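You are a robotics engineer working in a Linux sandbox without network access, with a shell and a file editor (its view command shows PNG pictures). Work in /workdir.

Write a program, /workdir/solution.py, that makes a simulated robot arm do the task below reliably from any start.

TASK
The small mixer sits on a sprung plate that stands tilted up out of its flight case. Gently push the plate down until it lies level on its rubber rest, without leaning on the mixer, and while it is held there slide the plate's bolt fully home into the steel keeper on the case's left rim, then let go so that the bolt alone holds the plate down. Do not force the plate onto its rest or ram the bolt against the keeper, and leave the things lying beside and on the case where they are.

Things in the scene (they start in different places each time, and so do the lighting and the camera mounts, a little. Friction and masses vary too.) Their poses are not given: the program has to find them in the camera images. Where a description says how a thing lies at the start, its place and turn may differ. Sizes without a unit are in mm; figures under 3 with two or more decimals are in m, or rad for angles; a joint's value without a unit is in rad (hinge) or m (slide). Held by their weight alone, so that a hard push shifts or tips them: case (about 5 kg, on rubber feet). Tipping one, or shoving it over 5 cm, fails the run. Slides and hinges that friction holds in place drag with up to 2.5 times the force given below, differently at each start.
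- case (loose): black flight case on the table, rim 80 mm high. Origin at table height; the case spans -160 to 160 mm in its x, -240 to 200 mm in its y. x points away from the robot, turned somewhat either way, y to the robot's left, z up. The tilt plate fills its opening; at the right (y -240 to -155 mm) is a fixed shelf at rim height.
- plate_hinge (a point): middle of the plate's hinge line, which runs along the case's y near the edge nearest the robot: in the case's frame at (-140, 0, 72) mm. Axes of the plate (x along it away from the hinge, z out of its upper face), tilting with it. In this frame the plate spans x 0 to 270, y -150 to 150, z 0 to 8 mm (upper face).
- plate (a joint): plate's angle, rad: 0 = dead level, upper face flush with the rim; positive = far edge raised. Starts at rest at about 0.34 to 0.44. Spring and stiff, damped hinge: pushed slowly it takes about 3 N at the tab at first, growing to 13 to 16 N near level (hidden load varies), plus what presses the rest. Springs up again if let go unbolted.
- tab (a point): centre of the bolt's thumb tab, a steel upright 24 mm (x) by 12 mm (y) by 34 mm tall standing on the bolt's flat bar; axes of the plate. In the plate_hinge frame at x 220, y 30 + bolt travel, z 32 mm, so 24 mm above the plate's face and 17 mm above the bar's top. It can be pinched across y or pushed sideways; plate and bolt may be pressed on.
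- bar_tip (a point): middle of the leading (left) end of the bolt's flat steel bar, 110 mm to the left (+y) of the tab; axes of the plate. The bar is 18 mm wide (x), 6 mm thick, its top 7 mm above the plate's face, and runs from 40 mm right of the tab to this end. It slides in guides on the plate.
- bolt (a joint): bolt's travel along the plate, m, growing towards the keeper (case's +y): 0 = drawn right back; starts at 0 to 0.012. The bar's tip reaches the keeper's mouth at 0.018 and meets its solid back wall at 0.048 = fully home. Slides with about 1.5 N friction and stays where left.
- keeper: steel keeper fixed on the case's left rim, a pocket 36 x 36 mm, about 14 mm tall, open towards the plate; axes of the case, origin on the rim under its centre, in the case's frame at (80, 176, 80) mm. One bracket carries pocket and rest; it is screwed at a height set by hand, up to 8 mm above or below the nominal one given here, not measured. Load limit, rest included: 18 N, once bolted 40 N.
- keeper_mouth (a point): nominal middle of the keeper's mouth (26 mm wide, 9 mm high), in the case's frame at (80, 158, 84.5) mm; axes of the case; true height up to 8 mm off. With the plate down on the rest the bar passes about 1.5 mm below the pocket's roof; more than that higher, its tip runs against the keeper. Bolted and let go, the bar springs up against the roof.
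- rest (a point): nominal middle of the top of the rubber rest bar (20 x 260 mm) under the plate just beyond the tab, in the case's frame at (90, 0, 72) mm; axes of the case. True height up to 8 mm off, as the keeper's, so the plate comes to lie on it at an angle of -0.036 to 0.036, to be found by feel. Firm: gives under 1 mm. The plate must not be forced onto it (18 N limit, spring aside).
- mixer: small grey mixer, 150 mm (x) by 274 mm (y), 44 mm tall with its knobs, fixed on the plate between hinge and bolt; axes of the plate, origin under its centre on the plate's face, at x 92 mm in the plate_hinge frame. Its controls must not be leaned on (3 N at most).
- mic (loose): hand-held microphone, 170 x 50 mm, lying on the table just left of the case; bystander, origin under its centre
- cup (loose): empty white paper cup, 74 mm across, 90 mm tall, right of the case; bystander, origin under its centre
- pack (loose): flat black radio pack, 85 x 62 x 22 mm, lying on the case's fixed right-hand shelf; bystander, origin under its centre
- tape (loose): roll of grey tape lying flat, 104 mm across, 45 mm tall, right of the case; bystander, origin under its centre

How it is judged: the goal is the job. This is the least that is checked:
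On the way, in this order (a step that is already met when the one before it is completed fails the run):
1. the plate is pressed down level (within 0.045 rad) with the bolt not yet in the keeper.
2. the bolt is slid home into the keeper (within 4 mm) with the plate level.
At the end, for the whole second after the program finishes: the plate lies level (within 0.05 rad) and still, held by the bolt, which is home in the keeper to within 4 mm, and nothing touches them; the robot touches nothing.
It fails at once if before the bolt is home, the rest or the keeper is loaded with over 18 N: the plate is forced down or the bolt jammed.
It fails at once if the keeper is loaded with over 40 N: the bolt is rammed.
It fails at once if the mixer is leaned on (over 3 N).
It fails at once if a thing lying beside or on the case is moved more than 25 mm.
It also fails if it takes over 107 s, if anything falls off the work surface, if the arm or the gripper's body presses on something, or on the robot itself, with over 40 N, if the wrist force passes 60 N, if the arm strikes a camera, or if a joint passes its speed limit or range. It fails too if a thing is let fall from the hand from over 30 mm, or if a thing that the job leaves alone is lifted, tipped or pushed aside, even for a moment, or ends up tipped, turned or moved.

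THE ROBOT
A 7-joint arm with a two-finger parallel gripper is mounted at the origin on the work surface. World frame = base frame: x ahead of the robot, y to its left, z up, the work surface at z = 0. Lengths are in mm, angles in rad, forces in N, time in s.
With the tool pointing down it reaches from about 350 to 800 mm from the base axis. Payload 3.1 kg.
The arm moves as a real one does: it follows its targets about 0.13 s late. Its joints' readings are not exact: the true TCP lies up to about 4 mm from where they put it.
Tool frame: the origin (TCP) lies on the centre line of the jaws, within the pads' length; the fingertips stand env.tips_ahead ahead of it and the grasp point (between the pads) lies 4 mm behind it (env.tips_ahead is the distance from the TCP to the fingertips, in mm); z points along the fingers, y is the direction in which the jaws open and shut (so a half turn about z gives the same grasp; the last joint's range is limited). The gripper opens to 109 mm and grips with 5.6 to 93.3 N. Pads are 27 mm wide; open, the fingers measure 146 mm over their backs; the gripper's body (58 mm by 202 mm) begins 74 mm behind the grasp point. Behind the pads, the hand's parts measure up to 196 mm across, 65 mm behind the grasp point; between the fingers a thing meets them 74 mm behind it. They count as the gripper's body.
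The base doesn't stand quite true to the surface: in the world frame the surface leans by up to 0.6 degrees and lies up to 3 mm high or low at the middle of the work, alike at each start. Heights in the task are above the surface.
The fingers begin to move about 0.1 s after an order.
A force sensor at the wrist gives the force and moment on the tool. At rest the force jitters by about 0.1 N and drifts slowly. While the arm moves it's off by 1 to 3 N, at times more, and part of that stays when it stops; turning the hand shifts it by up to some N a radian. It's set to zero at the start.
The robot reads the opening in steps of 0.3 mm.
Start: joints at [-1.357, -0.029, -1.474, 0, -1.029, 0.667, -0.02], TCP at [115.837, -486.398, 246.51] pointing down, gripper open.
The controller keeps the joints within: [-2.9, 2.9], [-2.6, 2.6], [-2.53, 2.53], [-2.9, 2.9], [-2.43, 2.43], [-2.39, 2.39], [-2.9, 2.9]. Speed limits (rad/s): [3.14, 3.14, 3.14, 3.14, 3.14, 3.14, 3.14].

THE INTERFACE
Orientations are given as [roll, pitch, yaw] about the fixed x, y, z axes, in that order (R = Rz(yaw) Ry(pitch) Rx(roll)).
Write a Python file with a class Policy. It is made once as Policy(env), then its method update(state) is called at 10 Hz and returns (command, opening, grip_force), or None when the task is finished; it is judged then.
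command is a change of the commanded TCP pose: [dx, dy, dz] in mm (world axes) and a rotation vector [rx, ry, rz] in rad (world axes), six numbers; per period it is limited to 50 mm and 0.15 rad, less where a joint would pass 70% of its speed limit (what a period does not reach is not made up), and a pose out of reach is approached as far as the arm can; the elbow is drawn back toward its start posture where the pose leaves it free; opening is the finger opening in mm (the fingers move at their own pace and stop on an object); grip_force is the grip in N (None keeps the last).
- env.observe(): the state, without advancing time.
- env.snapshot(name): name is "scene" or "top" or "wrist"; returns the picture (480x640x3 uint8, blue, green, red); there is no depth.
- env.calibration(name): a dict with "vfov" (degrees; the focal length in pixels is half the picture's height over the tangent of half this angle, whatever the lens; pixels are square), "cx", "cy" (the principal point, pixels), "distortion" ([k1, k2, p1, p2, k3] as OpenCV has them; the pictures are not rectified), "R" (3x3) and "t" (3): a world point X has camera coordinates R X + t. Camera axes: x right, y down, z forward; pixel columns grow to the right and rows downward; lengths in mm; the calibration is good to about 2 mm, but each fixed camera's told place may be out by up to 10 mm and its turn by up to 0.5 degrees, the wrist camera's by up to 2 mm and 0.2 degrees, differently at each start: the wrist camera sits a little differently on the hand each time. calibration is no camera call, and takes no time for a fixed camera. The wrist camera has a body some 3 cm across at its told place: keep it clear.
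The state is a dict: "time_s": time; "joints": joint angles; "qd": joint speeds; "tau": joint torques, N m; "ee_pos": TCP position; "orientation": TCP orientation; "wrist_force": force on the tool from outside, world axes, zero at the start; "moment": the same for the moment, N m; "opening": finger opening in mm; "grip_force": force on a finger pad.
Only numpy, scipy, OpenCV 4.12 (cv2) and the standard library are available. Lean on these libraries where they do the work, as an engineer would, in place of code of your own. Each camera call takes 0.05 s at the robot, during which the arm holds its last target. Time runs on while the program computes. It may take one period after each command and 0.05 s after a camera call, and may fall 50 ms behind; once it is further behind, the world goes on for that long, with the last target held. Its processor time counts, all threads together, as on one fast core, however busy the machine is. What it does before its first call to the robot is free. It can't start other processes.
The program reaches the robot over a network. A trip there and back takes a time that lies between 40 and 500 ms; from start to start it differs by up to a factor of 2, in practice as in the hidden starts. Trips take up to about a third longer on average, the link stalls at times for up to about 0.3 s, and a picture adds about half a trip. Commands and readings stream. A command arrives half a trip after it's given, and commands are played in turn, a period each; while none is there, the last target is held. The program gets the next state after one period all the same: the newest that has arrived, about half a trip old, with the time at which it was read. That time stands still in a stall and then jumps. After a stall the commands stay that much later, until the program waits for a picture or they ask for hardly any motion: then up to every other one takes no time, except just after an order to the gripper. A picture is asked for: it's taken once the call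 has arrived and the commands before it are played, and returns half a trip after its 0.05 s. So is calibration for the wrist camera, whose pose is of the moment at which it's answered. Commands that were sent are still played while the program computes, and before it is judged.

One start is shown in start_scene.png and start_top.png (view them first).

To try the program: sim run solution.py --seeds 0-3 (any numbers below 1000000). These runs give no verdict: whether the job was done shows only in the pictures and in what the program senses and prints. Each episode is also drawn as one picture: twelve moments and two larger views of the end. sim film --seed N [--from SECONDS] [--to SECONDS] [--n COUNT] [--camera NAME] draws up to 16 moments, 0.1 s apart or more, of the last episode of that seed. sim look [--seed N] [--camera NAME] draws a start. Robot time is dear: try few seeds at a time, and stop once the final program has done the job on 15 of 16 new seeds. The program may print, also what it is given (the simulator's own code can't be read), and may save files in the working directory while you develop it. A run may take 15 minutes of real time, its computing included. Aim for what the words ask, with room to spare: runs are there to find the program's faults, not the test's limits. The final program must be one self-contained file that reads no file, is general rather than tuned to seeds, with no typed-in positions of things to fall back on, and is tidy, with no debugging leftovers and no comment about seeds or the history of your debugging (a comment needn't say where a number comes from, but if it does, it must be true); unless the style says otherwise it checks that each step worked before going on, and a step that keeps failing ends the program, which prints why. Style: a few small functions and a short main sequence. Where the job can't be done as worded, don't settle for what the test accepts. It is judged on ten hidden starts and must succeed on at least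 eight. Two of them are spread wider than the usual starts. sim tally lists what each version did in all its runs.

View /workdir/start_scene.png

View /workdir/start_top.png

```bash
cd /workdir; ls -la; sim --help; sim run --help; sim look --help; sim film --help; nproc; python3 -V
```

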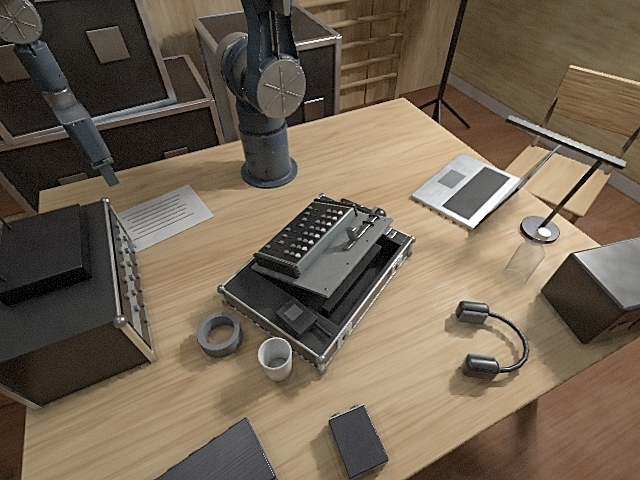

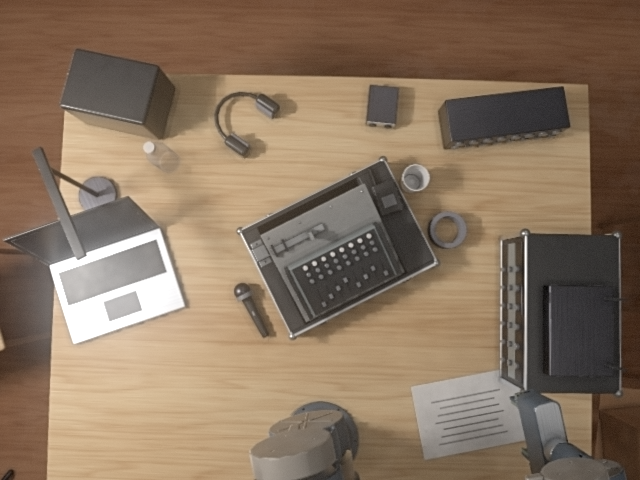

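```text
total 916
drwxr-xr-x  3 agent agent   4096 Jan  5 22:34 .
drwxr-xr-x 23 root  root    4096 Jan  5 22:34 ..
drwxr-xr-x  2 agent agent   4096 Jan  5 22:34 pics
-rw-r--r--  1 agent agent 533078 Jan  1  1970 start_scene.png
-rw-r--r--  1 agent agent 385052 Jan  1  1970 start_top.png
usage: sim [-h] {run,look,film,tally} ...

positional arguments:
  {run,look,film,tally}

options:
  -h, --help            show this help message and exit
usage: sim run [-h] [--seeds SEEDS] [--film] program

positional arguments:
  program

options:
  -h, --help     show this help message and exit
  --seeds SEEDS
  --film
usage: sim look [-h] [--seed SEED] [--camera CAMERA]

options:
  -h, --help       show this help message and exit
  --seed SEED
  --camera CAMERA
usage: sim film [-h] [--seed SEED] [--from START] [--to STOP] [--n N]
                [--camera CAMERA]

options:
  -h, --help       show this help message and exit
  --seed SEED
  --from START
  --to STOP
  --n N
  --camera CAMERA
4
Python 3.13.15
```

```bash
cd /workdir; for s in 1 2 3 4 5 6; do sim look --seed $s --camera top; done; sim look --seed 1 --camera wrist; sim look --seed 1; ls pics; python3 -c "import matplotlib; print(1)"; pip list 2>/dev/null
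```

```text
picture: /workdir/pics/look_1.png
picture: /workdir/pics/look_2.png
picture: /workdir/pics/look_3.png
picture: /workdir/pics/look_4.png
picture: /workdir/pics/look_5.png
picture: /workdir/pics/look_6.png
picture: /workdir/pics/look_7.png
picture: /workdir/pics/look_8.png
look_1.png
look_2.png
look_3.png
look_4.png
look_5.png
look_6.png
look_7.png
look_8.png
Traceback (most recent call last):
  File "<string>", line 1, in <module>
    import matplotlib; print(1)
    ^^^^^^^^^^^^^^^^^
ModuleNotFoundError: No module named 'matplotlib'
```

```bash
cd /workdir; python3 -c "
import cv2,numpy as np
I=[cv2.imread(f'pics/look_{i}.png') for i in range(1,9)]
print([i.shape for i in I])
I=[cv2.resize(i,(640,480)) for i in I]
I.append(I[0]*0)
cv2.imwrite('m.png',np.vstack([np.hstack(I[k:k+3]) for k in (0,3,6)]))"
```

View /workdir/m.png

```text
[(480, 640, 3), (480, 640, 3), (480, 640, 3), (480, 640, 3), (480, 640, 3), (480, 640, 3), (480, 640, 3), (480, 640, 3)]
```

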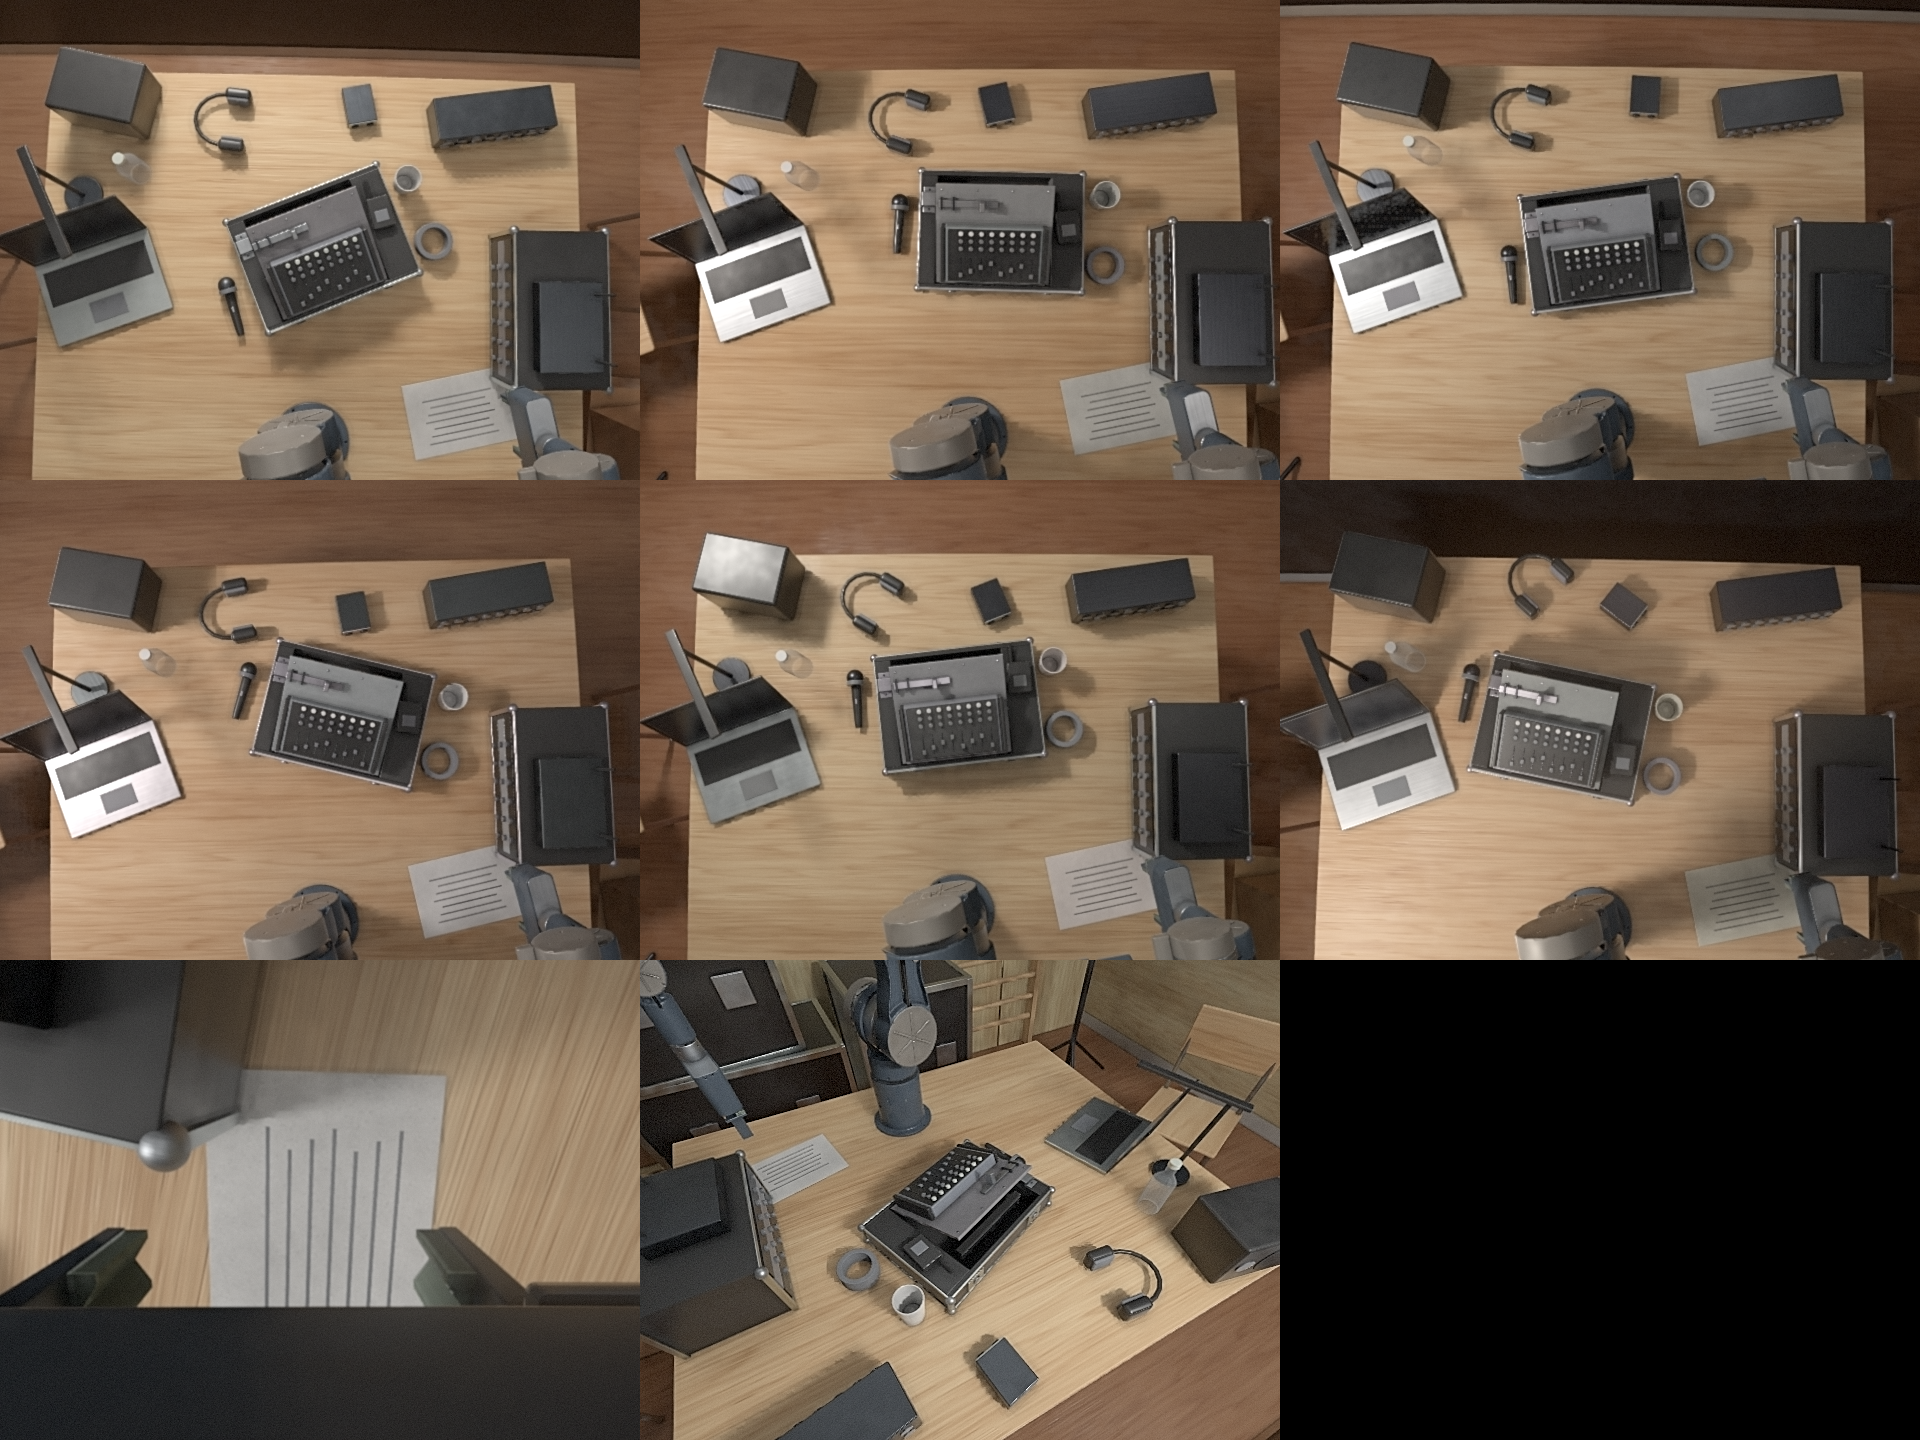

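```bash
cd /workdir; mkdir -p d; cat > p0.py <<'E'
import numpy as np, pickle, time
class Policy:
    def __init__(s, env):
        np.set_printoptions(precision=4,suppress=True)
        print(env.observe(), env.tips_ahead, [a for a in dir(env) if a[0]!='_'])
        D={}
        for n in ('top','scene','wrist'):
            c=env.calibration(n); print(n,c, -np.array(c['R']).T@np.array(c['t']))
            D[n]=(env.snapshot(n),c)
        print(env.observe())
        pickle.dump(D,open('d/p0.pkl','wb'))
    def update(s,st): return None
E
sim run p0.py --seeds 1
```

```text
seed 1: ran (2.52 s)
  peaks (forces smoothed over 0.04 s; joint_speed as a share of its limit): {'wrist_N': 0.08, 'joint_speed': 0.0}
  printed:
    {'time_s': 0.0, 'joints': array([-1.3571, -0.0218, -1.4746,  0.0014, -1.0318,  0.6673, -0.02  ]), 'qd': array([-0.0018, -0.0001,  0.0028,  0.002 ,  0.0014,  0.0013,  0.0012]), 'tau': array([  0.2777, -49.1896,  53.0819,  -2.5414,   3.8646,  -0.1037,
             0.0255]), 'ee_pos': array([ 115.9766, -484.1352,  242.5046]), 'orientation': array([ 3.14  , -0.0103,  1.8047]), 'wrist_force': array([0., 0., 0.]), 'moment': array([ 0.0053, -0.0122,  0.0036]), 'grip_force': 0.0, 'opening': 109.252} 8.0 ['IKError', 'calibration', 'observe', 'snapshot', 'tips_ahead']
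    top {'vfov': 47.88272442722841, 'cx': 326.27332434010674, 'cy': 239.33104129289535, 'distortion': array([-0.0546,  0.    ,  0.    ,  0.    ,  0.    ]), 'R': array([[ 0.0146, -0.9998,  0.0166],
           [-0.9972, -0.0158, -0.0734],
           [ 0.0736, -0.0155, -0.9972]]), 't': array([ -31.9981,  555.5577, 1493.3775])} [ 444.5349   -0.1538 1530.4357]
    scene {'vfov': 67.97289249819187, 'cx': 323.1217960505503, 'cy': 242.38232598627957, 'distortion': array([0.0238, 0.    , 0.    , 0.    , 0.    ]), 'R': array([[ 0.4552,  0.8903, -0.0126],
           [ 0.6901, -0.3616, -0.6269],
           [-0.5626,  0.2766, -0.779 ]]), 't': array([-232.2713, -330.4493, 1361.2265])} [1099.6546 -289.2915  850.3849]
    wrist {'vfov': 56.014465122448826, 'cx': 314.2505568419471, 'cy': 233.7592167766831, 'distortion': array([0.0216, 0.    , 0.    , 0.    , 0.    ]), 'R': array([[-0.9729, -0.2313, -0.0019],
           [-0.2248,  0.9434,  0.244 ],
           [-0.0547,  0.2378, -0.9698]]), 't': array([-12.3014, 451.3042, 536.6937])} [ 118.8086 -556.1991  410.3585]
    {'time_s': 1.1333, 'joints': array([-1.3571, -0.0218, -1.4745,  0.0014, -1.0318,  0.6673, -0.02  ]), 'qd': array([-0.001 , -0.001 , -0.0017, -0.0001,  0.0003, -0.0009, -0.0006]), 'tau': array([  0.2813, -49.1808,  53.12  ,  -2.5515,   3.8534,  -0.1137,
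             0.002 ]), 'ee_pos': array([ 115.9907, -484.1614,  242.5441]), 'orientation': array([ 3.14  , -0.0102,  1.8047]), 'wrist_force': array([-0.0533, -0.0476,  0.0049]), 'moment': array([ 0.0043, -0.0138,  0.0002]), 'grip_force': 0.0, 'opening': 109.252}
1 run
```

```bash
cd /workdir; cat > common.py <<'E'
import cv2, numpy as np
from scipy.spatial.transform import Rotation as Rot
class View:
    def __init__(s, image, c):
        s.image=image; s.R=np.array(c['R']); s.t=np.array(c['t'],float)
        f=240/np.tan(np.radians(c['vfov'])/2)
        s.K=np.array([[f,0,c['cx']],[0,f,c['cy']],[0,0,1]]); s.dist=np.array(c['distortion'],float)
        s.centre=-s.R.T@s.t
    def project(s,P):
        P=np.asarray(P,float)
        c=P@s.R.T+s.t; u=c[...,:2]/c[...,2:]; r=(u*u).sum(-1,keepdims=True)
        return u*(1+s.dist[0]*r)*s.K[0,0]+s.K[:2,2]
def find_case(v):
    cell=5.
    xs=np.arange(100,950,cell); ys=np.arange(-520,520,cell)
    X,Y=np.meshgrid(xs,ys,indexing='ij')
    uv=v.project(np.stack([X,Y,X*0+80],-1)).astype(np.float32)
    im=cv2.remap(cv2.GaussianBlur(v.image,(0,0),1),uv,None,cv2.INTER_LINEAR).astype(np.float32)
    warm=im[...,2]-im[...,0]
    grey=(warm<0.45*np.median(warm)).astype(np.float32)
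    g=np.arange(-62,63)*cell; U,V=np.meshgrid(g,g,indexing='ij')
    best=None
    for yaw in np.radians(np.arange(-50,51,2)):
        a=np.abs(U*np.cos(yaw)+V*np.sin(yaw))-160; b=np.abs(-U*np.sin(yaw)+V*np.cos(yaw))-220
        d=np.maximum(a,b); i=(d<0)&(d>-40); o=(d>0)&(d<25)
        T=(i/i.sum()-o/o.sum()).astype(np.float32)
        _,sc,_,(c,r)=cv2.minMaxLoc(cv2.matchTemplate(grey,T,cv2.TM_CCORR))
        if best is None or sc>best[0]: best=(sc,xs[r+62]-20*np.sin(yaw),ys[c+62]+20*np.cos(yaw),yaw)
    return best
E
cat common.py > p1.py; cat >> p1.py <<'E'
import pickle,time
class Policy:
    def __init__(s, env):
        s.env=env; s.st=env.observe(); s.p=s.st['ee_pos'].copy(); s.R=Rot.from_euler('xyz',s.st['orientation']); s.g=s.main(); s.D=[]
    def update(s,st):
        s.st=st; return next(s.g,None)
    def snap(s,n):
        a=(s.env.snapshot(n),s.env.calibration(n)); s.D.append(a+(s.env.observe(),)); return View(*a)
    def move(s,p,R,T):
        n=int(T*10); dp=p-s.p; dr=(R*s.R.inv()).as_rotvec()
        for w in np.diff((1-np.cos(np.linspace(0,np.pi,n+1)))/2): yield np.r_[dp,dr]*w,109,20
        s.p=p;s.R=R
    def wait(s,n,o=109):
        for i in range(n): yield np.zeros(6),o,20
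    def main(s):
        sc,x,y,yaw=find_case(s.snap('top')); s.snap('scene'); print(sc,x,y,yaw)
        C=Rot.from_euler('z',yaw); o=np.array([x,y,0]); R=Rot.from_euler('xyz',[np.pi,0,np.pi+yaw])
        yield from s.move(s.p+[0,30,110],s.R,1)
        for P,tilt,T in (([70,40,330],0,3),([40,70,210],0,1.2),([20,70,200],0.39,1.2)):
            yield from s.move(o+C.apply(P),C*Rot.from_euler('y',-tilt)*C.inv()*R,T)
            yield from s.wait(5)
            s.snap('wrist'); print(s.p,s.D[-1][2]['ee_pos'],s.D[-1][2]['wrist_force'],s.D[-1][2]['joints'],s.D[-1][2]['time_s'])
        pickle.dump(s.D,open('d/p1_%d_%d.pkl'%(x,y),'wb'))
E
sim run p1.py --seeds 1-2; sim run p1.py --seeds 6; ls d pics
```

```text
seed 1: ran (11.61 s, 0.07 s of it while the program computed)
  peaks (forces smoothed over 0.04 s; joint_speed as a share of its limit): {'wrist_N': 1.23, 'joint_speed': 0.29}
  printed:
    0.8764495253562927 522.5078681316818 8.543677091335748 0.3839724354387525
    [572.42647421  71.85349281 330.        ] [572.35660984  69.58287895 334.29315557] [0.05638852 1.78107142 0.01648823] [ 0.10252996  0.18745091 -1.09264369  0.0013883  -0.94652635  0.90417735
     -0.2809506 ] 5.6833
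    [533.37276078  88.43081065 210.        ] [533.42347467  86.17950195 214.15434035] [0.24435861 1.79079873 0.409989  ] [ 1.40734129e-01  8.50488240e-02 -1.43333729e+00  1.06530563e-03
     -9.58307431e-01  6.54042884e-01 -2.42973394e-01] 7.9917
    [514.82908368  80.93867878 200.        ] [514.40558034  78.69072735 203.80135533] [-0.13953952  1.60877372  0.30450893] [-0.0037324  -0.42328578 -1.96307363  0.15526132 -0.99991037  0.23258079
     -0.41158039] 10.2167
seed 2: ran (11.18 s, 0.07 s of it while the program computed)
  peaks (forces smoothed over 0.04 s; joint_speed as a share of its limit): {'wrist_N': 1.12, 'joint_speed': 0.25}
  printed:
    0.8449074625968933 570.0 -65.0 0.0
    [640. -25. 330.] [640.10616979 -27.39260123 334.41912807] [-0.43751619  0.4193496   0.3646732 ] [-0.05756139  0.38594094 -0.8852131  -0.00116436 -0.83823601  1.02109071
     -0.05767274] 5.5167
    [610.   5. 210.] [610.07708137   2.63806564 214.48911615] [-0.31423129  0.51748434  0.06441353] [-0.01097452  0.28939164 -1.22322427 -0.00143386 -0.86115128  0.75664542
     -0.01077951] 7.625
    [590.   5. 200.] [589.77856852   2.71602229 203.9272537 ] [-0.20667226  0.51309255  0.10962675] [-0.01615931 -0.21484045 -1.80994821  0.00515833 -0.88450427  0.26208094
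     -0.0168963 ] 9.8083
seed 1 drawn, picture: /workdir/pics/film_3_1.png
seed 2 drawn, picture: /workdir/pics/film_3_2.png
2 run
seed 6: ran (10.92 s, 0.07 s of it while the program computed)
  peaks (forces smoothed over 0.04 s; joint_speed as a share of its limit): {'wrist_N': 3.03, 'joint_speed': 0.32}
  printed:
    0.8931739330291748 548.4729635533386 104.69615506024417 -0.17453292519943295
    [624.35543337 131.93309274 330.        ] [624.48868749 129.6472702  334.52797007] [-1.208329   -0.26691525  0.42106348] [ 0.19285927  0.37847565 -0.89282838 -0.00545724 -0.84402465  1.01627267
      0.36601212] 5.4583
    [600.02064611 166.68677066 210.        ] [600.3276819  164.41568718 214.64572612] [-1.30537899 -0.30190517  0.08446664] [ 0.25560661  0.32805907 -1.18066805 -0.00584287 -0.84452371  0.77823803
      0.43001043] 7.5083
    [580.32449105 170.15973422 200.        ] [580.28745616 167.73493521 204.09155822] [-0.57610713 -0.18665322 -0.19429743] [ 0.4432353  -0.09947161 -1.71670746 -0.2457913  -0.86938935  0.33402952
      0.6699123 ] 9.5667
seed 6 drawn, picture: /workdir/pics/film_4_6.png
1 run
d:
p0.pkl
p1_522_8.pkl
p1_548_104.pkl
p1_570_-65.pkl

pics:
film_3_1.png
film_3_2.png
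film_4_6.png
look_1.png
look_2.png
look_3.png
look_4.png
look_5.png
look_6.png
look_7.png
look_8.png
```

```bash
cd /workdir; python3 -c "
import cv2,numpy as np,pickle,glob
cv2.imwrite('m.png',np.vstack([np.hstack([d[0] for d in pickle.load(open(f,'rb'))[2:]]) for f in sorted(glob.glob('d/p1*'))]))"
```

View /workdir/m.png

View /workdir/pics/film_4_6.png

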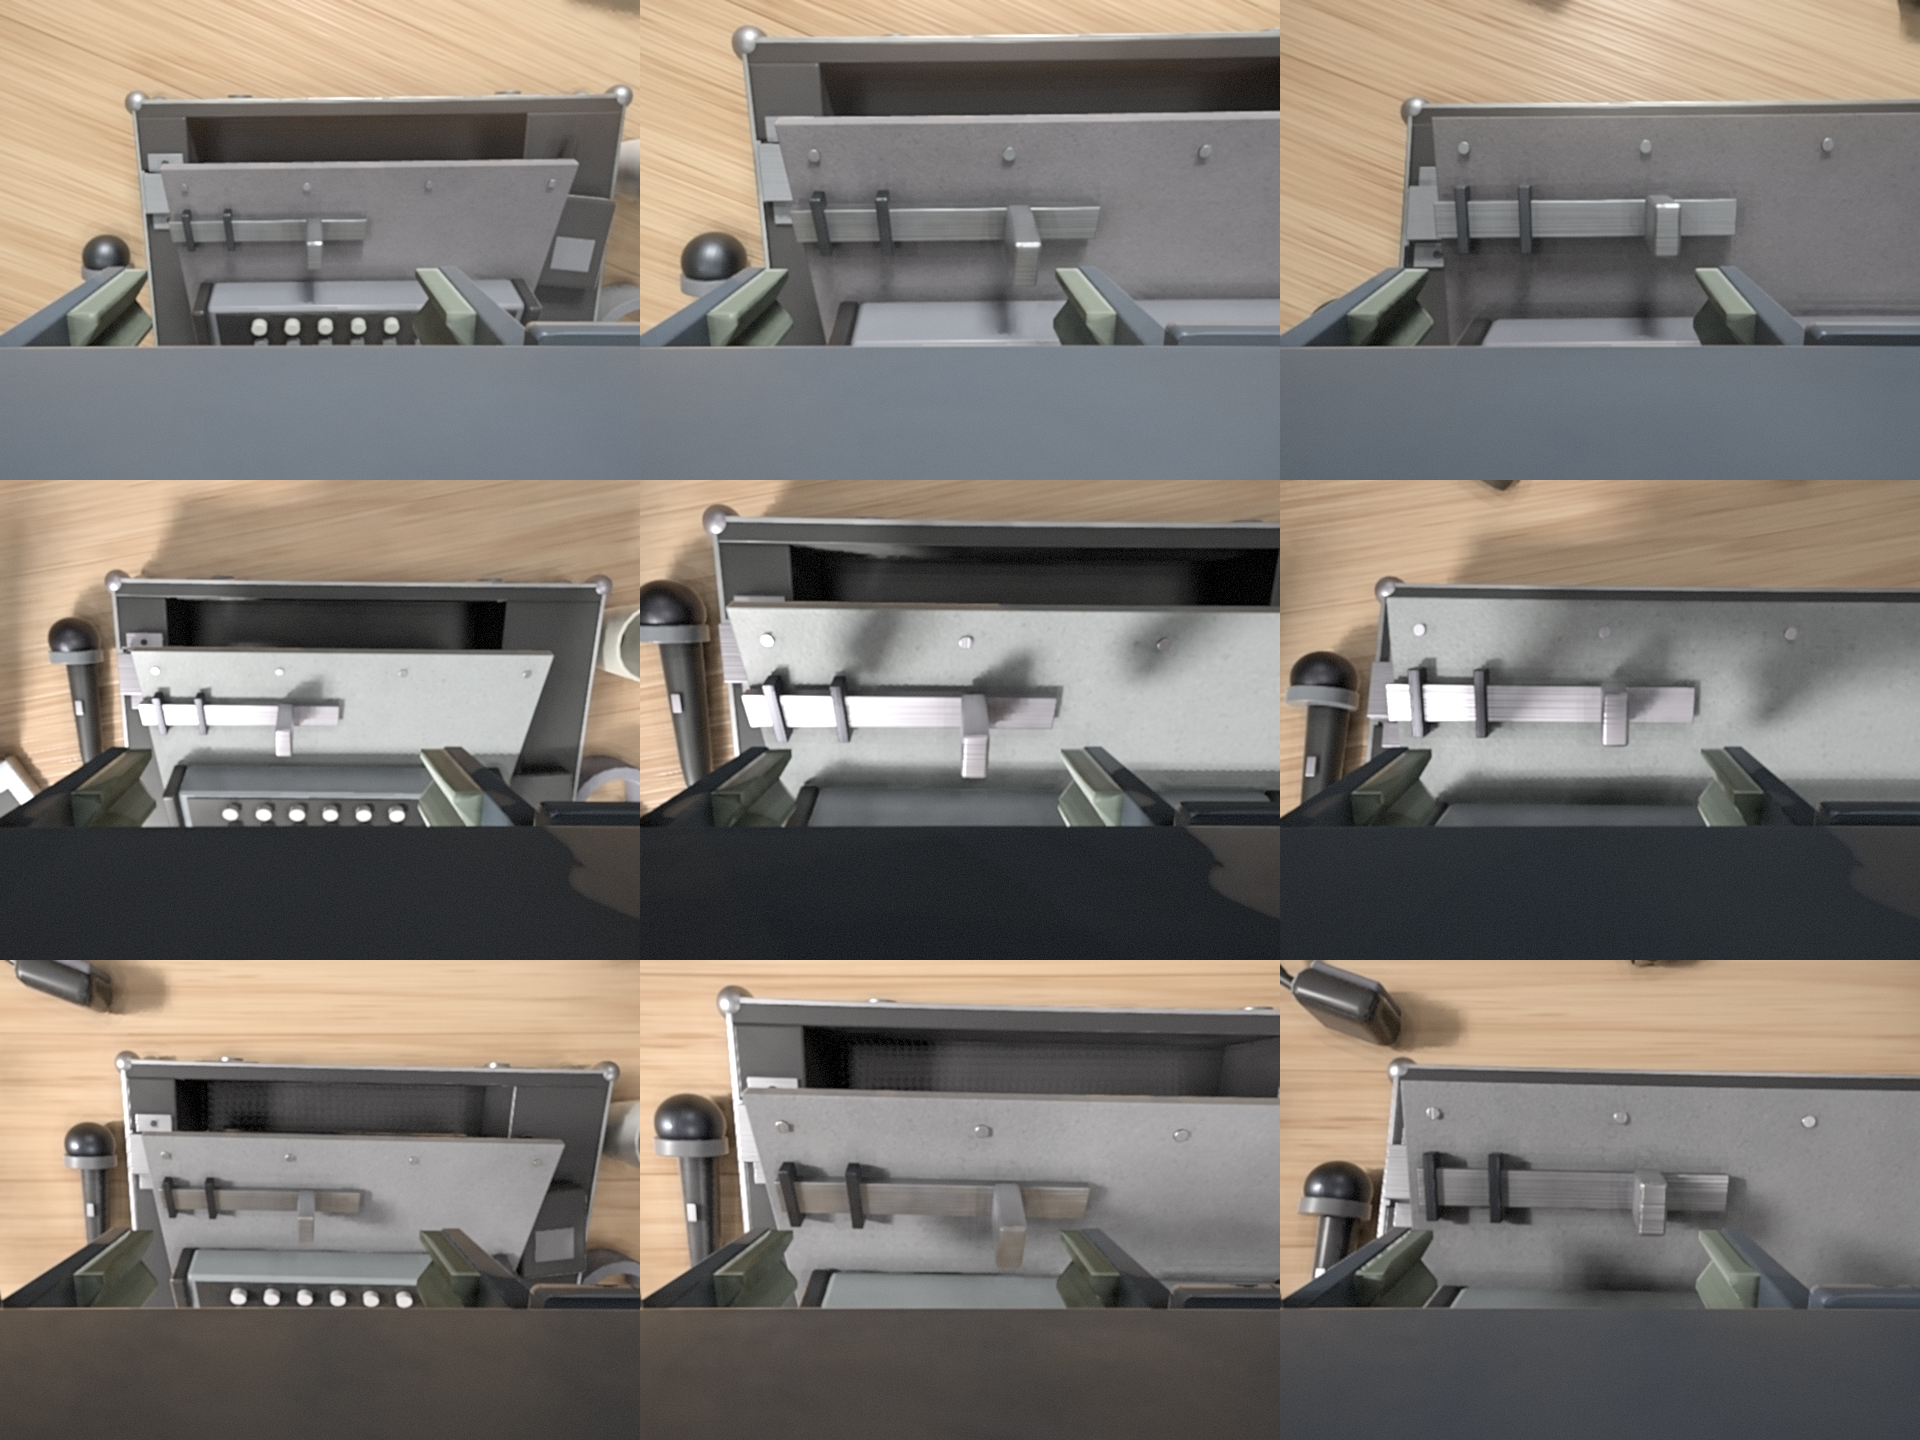

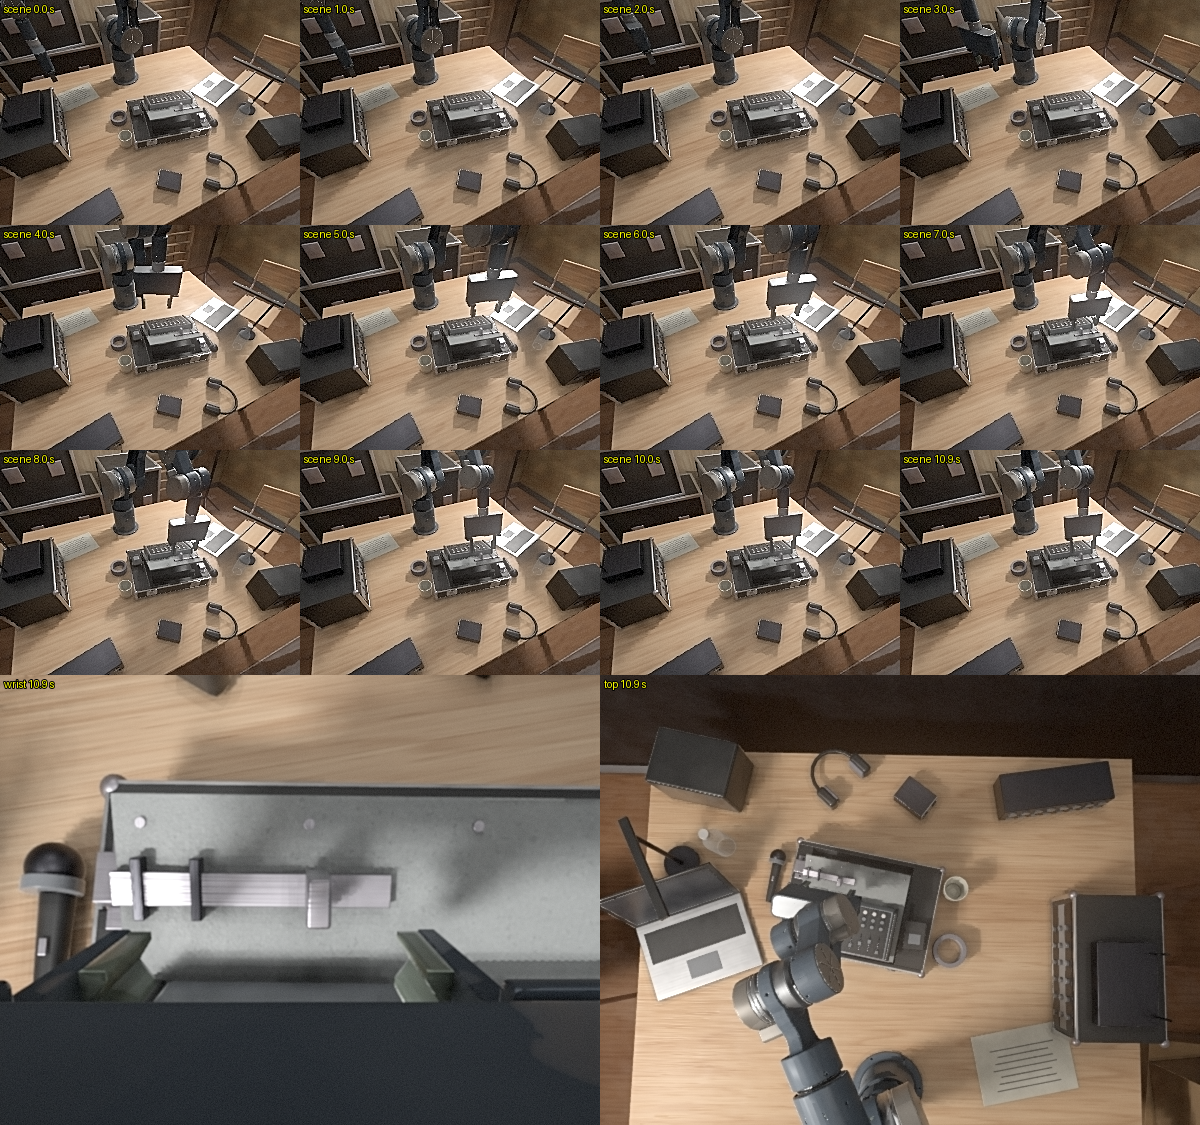

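```bash
cd /workdir; cat > vis.py <<'E'
from common import *
from scipy.ndimage import map_coordinates
from scipy.optimize import minimize
HINGE=np.array([-140,0,72.])
def on_case(q,P):
    c,s=np.cos(q[3]),np.sin(q[3]); return np.asarray(P,float)@np.array([[c,s,0],[-s,c,0],[0,0,1]])+q[:3]
def on_plate(q,P):
    c,s=np.cos(q[4]),np.sin(q[4]); return on_case(q,np.asarray(P,float)@np.array([[c,0,s],[0,1,0],[-s,0,c]])+HINGE)
def on_bolt(q,P): return on_plate(q,np.asarray(P,float)+[0,q[5],0])
RIM=[((160,-220,80),(160,-20,80)),((160,-20,80),(160,180,80)),((20,200,80),(145,200,80)),((40,-240,80),(145,-240,80))]
PLATE=[((270,-145,8),(270,145,8)),((270,-145,0),(270,145,0)),((175,150,8),(268,150,8)),((175,-150,8),(268,-150,8)),((211,50,15),(211,135,15)),((229,50,15),(229,135,15))]
BOLT=[((212,-10,15),(228,-10,15)),((212,140,15),(228,140,15)),((210,24,49),(230,24,49)),((210,36,49),(230,36,49)),((232,24,17),(232,24,47)),((232,36,17),(232,36,47)),((208,25,49),(208,35,49))]
def edges(q): return np.concatenate([on_case(q,RIM),on_plate(q,PLATE),on_bolt(q,BOLT)])
def grad(im,s):
    im=cv2.GaussianBlur(im,(0,0),s); return np.dstack([cv2.Sobel(im,cv2.CV_32F,1,0),cv2.Sobel(im,cv2.CV_32F,0,1)])*s/8
def score(v,G,E,sat):
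    w=np.linspace(0,1,24)[None,:,None]
    uv=v.project(E[:,:1]*(1-w)+E[:,1:]*w).astype(np.float32)
    d=uv[:,-1]-uv[:,0]; d/=np.linalg.norm(d,axis=1,keepdims=True)
    g=cv2.remap(G,uv,None,cv2.INTER_LINEAR)
    a=np.abs(g[...,0]*d[:,1:]-g[...,1]*d[:,:1])
    return (a/(a+sat)).mean(1)
SC=np.array([1,1,1,.005,.005,1])
def refine(f,q,idx,step):
    q=q.copy(); idx=list(idx)
    def mk(x): r=q.copy(); r[idx]+=x*SC[idx]; return r
    r=minimize(lambda x:-f(mk(x)),np.zeros(len(idx)),method='Nelder-Mead',options=dict(initial_simplex=np.vstack([np.zeros(len(idx)),step*np.eye(len(idx))]),xatol=.05,fatol=1e-4))
    return mk(r.x)
def scan(f,q,i,vals):
    Q=np.tile(q,(len(vals),1)); Q[:,i]=vals; return max(Q,key=f)
def warm(im):
    im=im.astype(np.float32); return (im[...,2]-im[...,0])/(im[...,2]+im[...,0]+20)
def lum(im): return np.log(im.astype(np.float32).mean(2)+20)
def draw(v,q,k=2):
    im=cv2.resize(v.image,None,fx=k,fy=k,interpolation=cv2.INTER_CUBIC)
    for a,b in edges(q):
        for p in v.project(np.linspace(a,b,int(np.linalg.norm(a-b)/3)+2)):
            cv2.circle(im,tuple(np.round((p+.5)*k-.5).astype(int).tolist()),1,(0,0,255),-1)
    return im[:350*k]
if __name__=='__main__':
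    import pickle,glob,time
    np.set_printoptions(precision=3,suppress=True,linewidth=200)
    rows=[]
    for f in sorted(glob.glob('d/p1*')):
        D=pickle.load(open(f,'rb')); V=[View(*d[:2]) for d in D]
        for d,v in zip(D[2:],V[2:]): print('cam in tool',Rot.from_euler('xyz',d[2]['orientation']).inv().apply(v.centre-d[2]['ee_pos']))
        _,x,y,yaw=find_case(V[0]); q=np.array([x,y,0,yaw,.39,6]); print(q); t=time.time()
        W=V[2:4]
        for s in (8,3,1.5):
            G=grad(warm(W[0].image),s)
            q=refine(lambda q:score(W[0],G,on_case(q,RIM),.05).mean(),q,(0,1,3),s); print(q)
        G=[grad(lum(v.image),1.5) for v in W]
        F=lambda sl:lambda q:sum(score(v,g,edges(q)[sl],.03).mean() for v,g in zip(W,G))
        q=scan(F(slice(4,10)),q,4,np.arange(.25,.55,.003)); q=refine(F(slice(4,10)),q,(1,4),1)
        q=scan(F(slice(10,None)),q,5,np.arange(-4,18,.5)); print(q)
        G=[grad(lum(v.image),1) for v in W]
        q=refine(F(slice(0,None)),q,range(6),1); print(q,time.time()-t)
        for v,g in zip(W,G): print(score(v,g,edges(q),.03))
        rows.append(np.hstack([draw(v,q)[:,:1280 if v is W[0] else 1000] for v in W]))
    cv2.imwrite('m.png',np.vstack(rows))
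E
python3 vis.py
```

View /workdir/m.png

```text
cam in tool [ -69.015  -13.691 -168.552]
cam in tool [ -69.016  -13.692 -168.555]
cam in tool [ -69.015  -13.692 -168.551]
[522.508   8.544   0.      0.384   0.39    6.   ]
[534.771  -2.406   0.      0.393   0.39    6.   ]
[533.793  -3.258   0.      0.394   0.39    6.   ]
[533.007  -2.002   0.      0.393   0.39    6.   ]
[533.007  -3.169   0.      0.393   0.39    9.   ]
[530.288  -6.739   2.335   0.404   0.35   10.016] 0.15189313888549805
[0.709 0.812 0.627 0.633 0.546 0.735 0.429 0.735 0.708 0.72  0.318 0.532 0.434 0.607 0.571 0.526 0.578]
[0.268 0.723 0.48  0.    0.344 0.516 0.52  0.    0.659 0.754 0.444 0.618 0.511 0.225 0.572 0.495 0.36 ]
cam in tool [ -69.016  -13.692 -168.554]
cam in tool [ -69.027  -13.705 -168.555]
cam in tool [ -69.017  -13.692 -168.553]
[548.473 104.696   0.     -0.175   0.39    6.   ]
[553.66  110.646   0.     -0.188   0.39    6.   ]
[553.418 110.119   0.     -0.187   0.39    6.   ]
[553.996 113.494   0.     -0.187   0.39    6.   ]
[553.996 111.098   0.     -0.187   0.414   8.5  ]
[553.186 111.809  -0.51   -0.185   0.408   8.822] 0.13841557502746582
[0.751 0.773 0.433 0.776 0.83  0.833 0.353 0.873 0.662 0.762 0.691 0.804 0.553 0.579 0.479 0.593 0.631]
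[0.245 0.556 0.5   0.    0.602 0.557 0.435 0.    0.657 0.842 0.628 0.183 0.671 0.476 0.703 0.401 0.263]
cam in tool [ -69.021  -13.691 -168.547]
cam in tool [ -69.022  -13.693 -168.558]
cam in tool [ -69.018  -13.692 -168.547]
[570.   -65.     0.     0.     0.39   6.  ]
[570.532 -65.314   0.     -0.022   0.39    6.   ]
[570.31  -64.846   0.     -0.024   0.39    6.   ]
[570.208 -62.481   0.     -0.022   0.39    6.   ]
[570.208 -61.437   0.     -0.022   0.421  -1.   ]
[569.836 -63.767   0.723  -0.023   0.418   1.221] 0.12671136856079102
[0.551 0.554 0.81  0.882 0.679 0.856 0.223 0.856 0.603 0.552 0.61  0.406 0.319 0.038 0.493 0.319 0.348]
[0.158 0.283 0.816 0.    0.415 0.417 0.363 0.    0.568 0.639 0.556 0.674 0.53  0.264 0.713 0.444 0.602]
```

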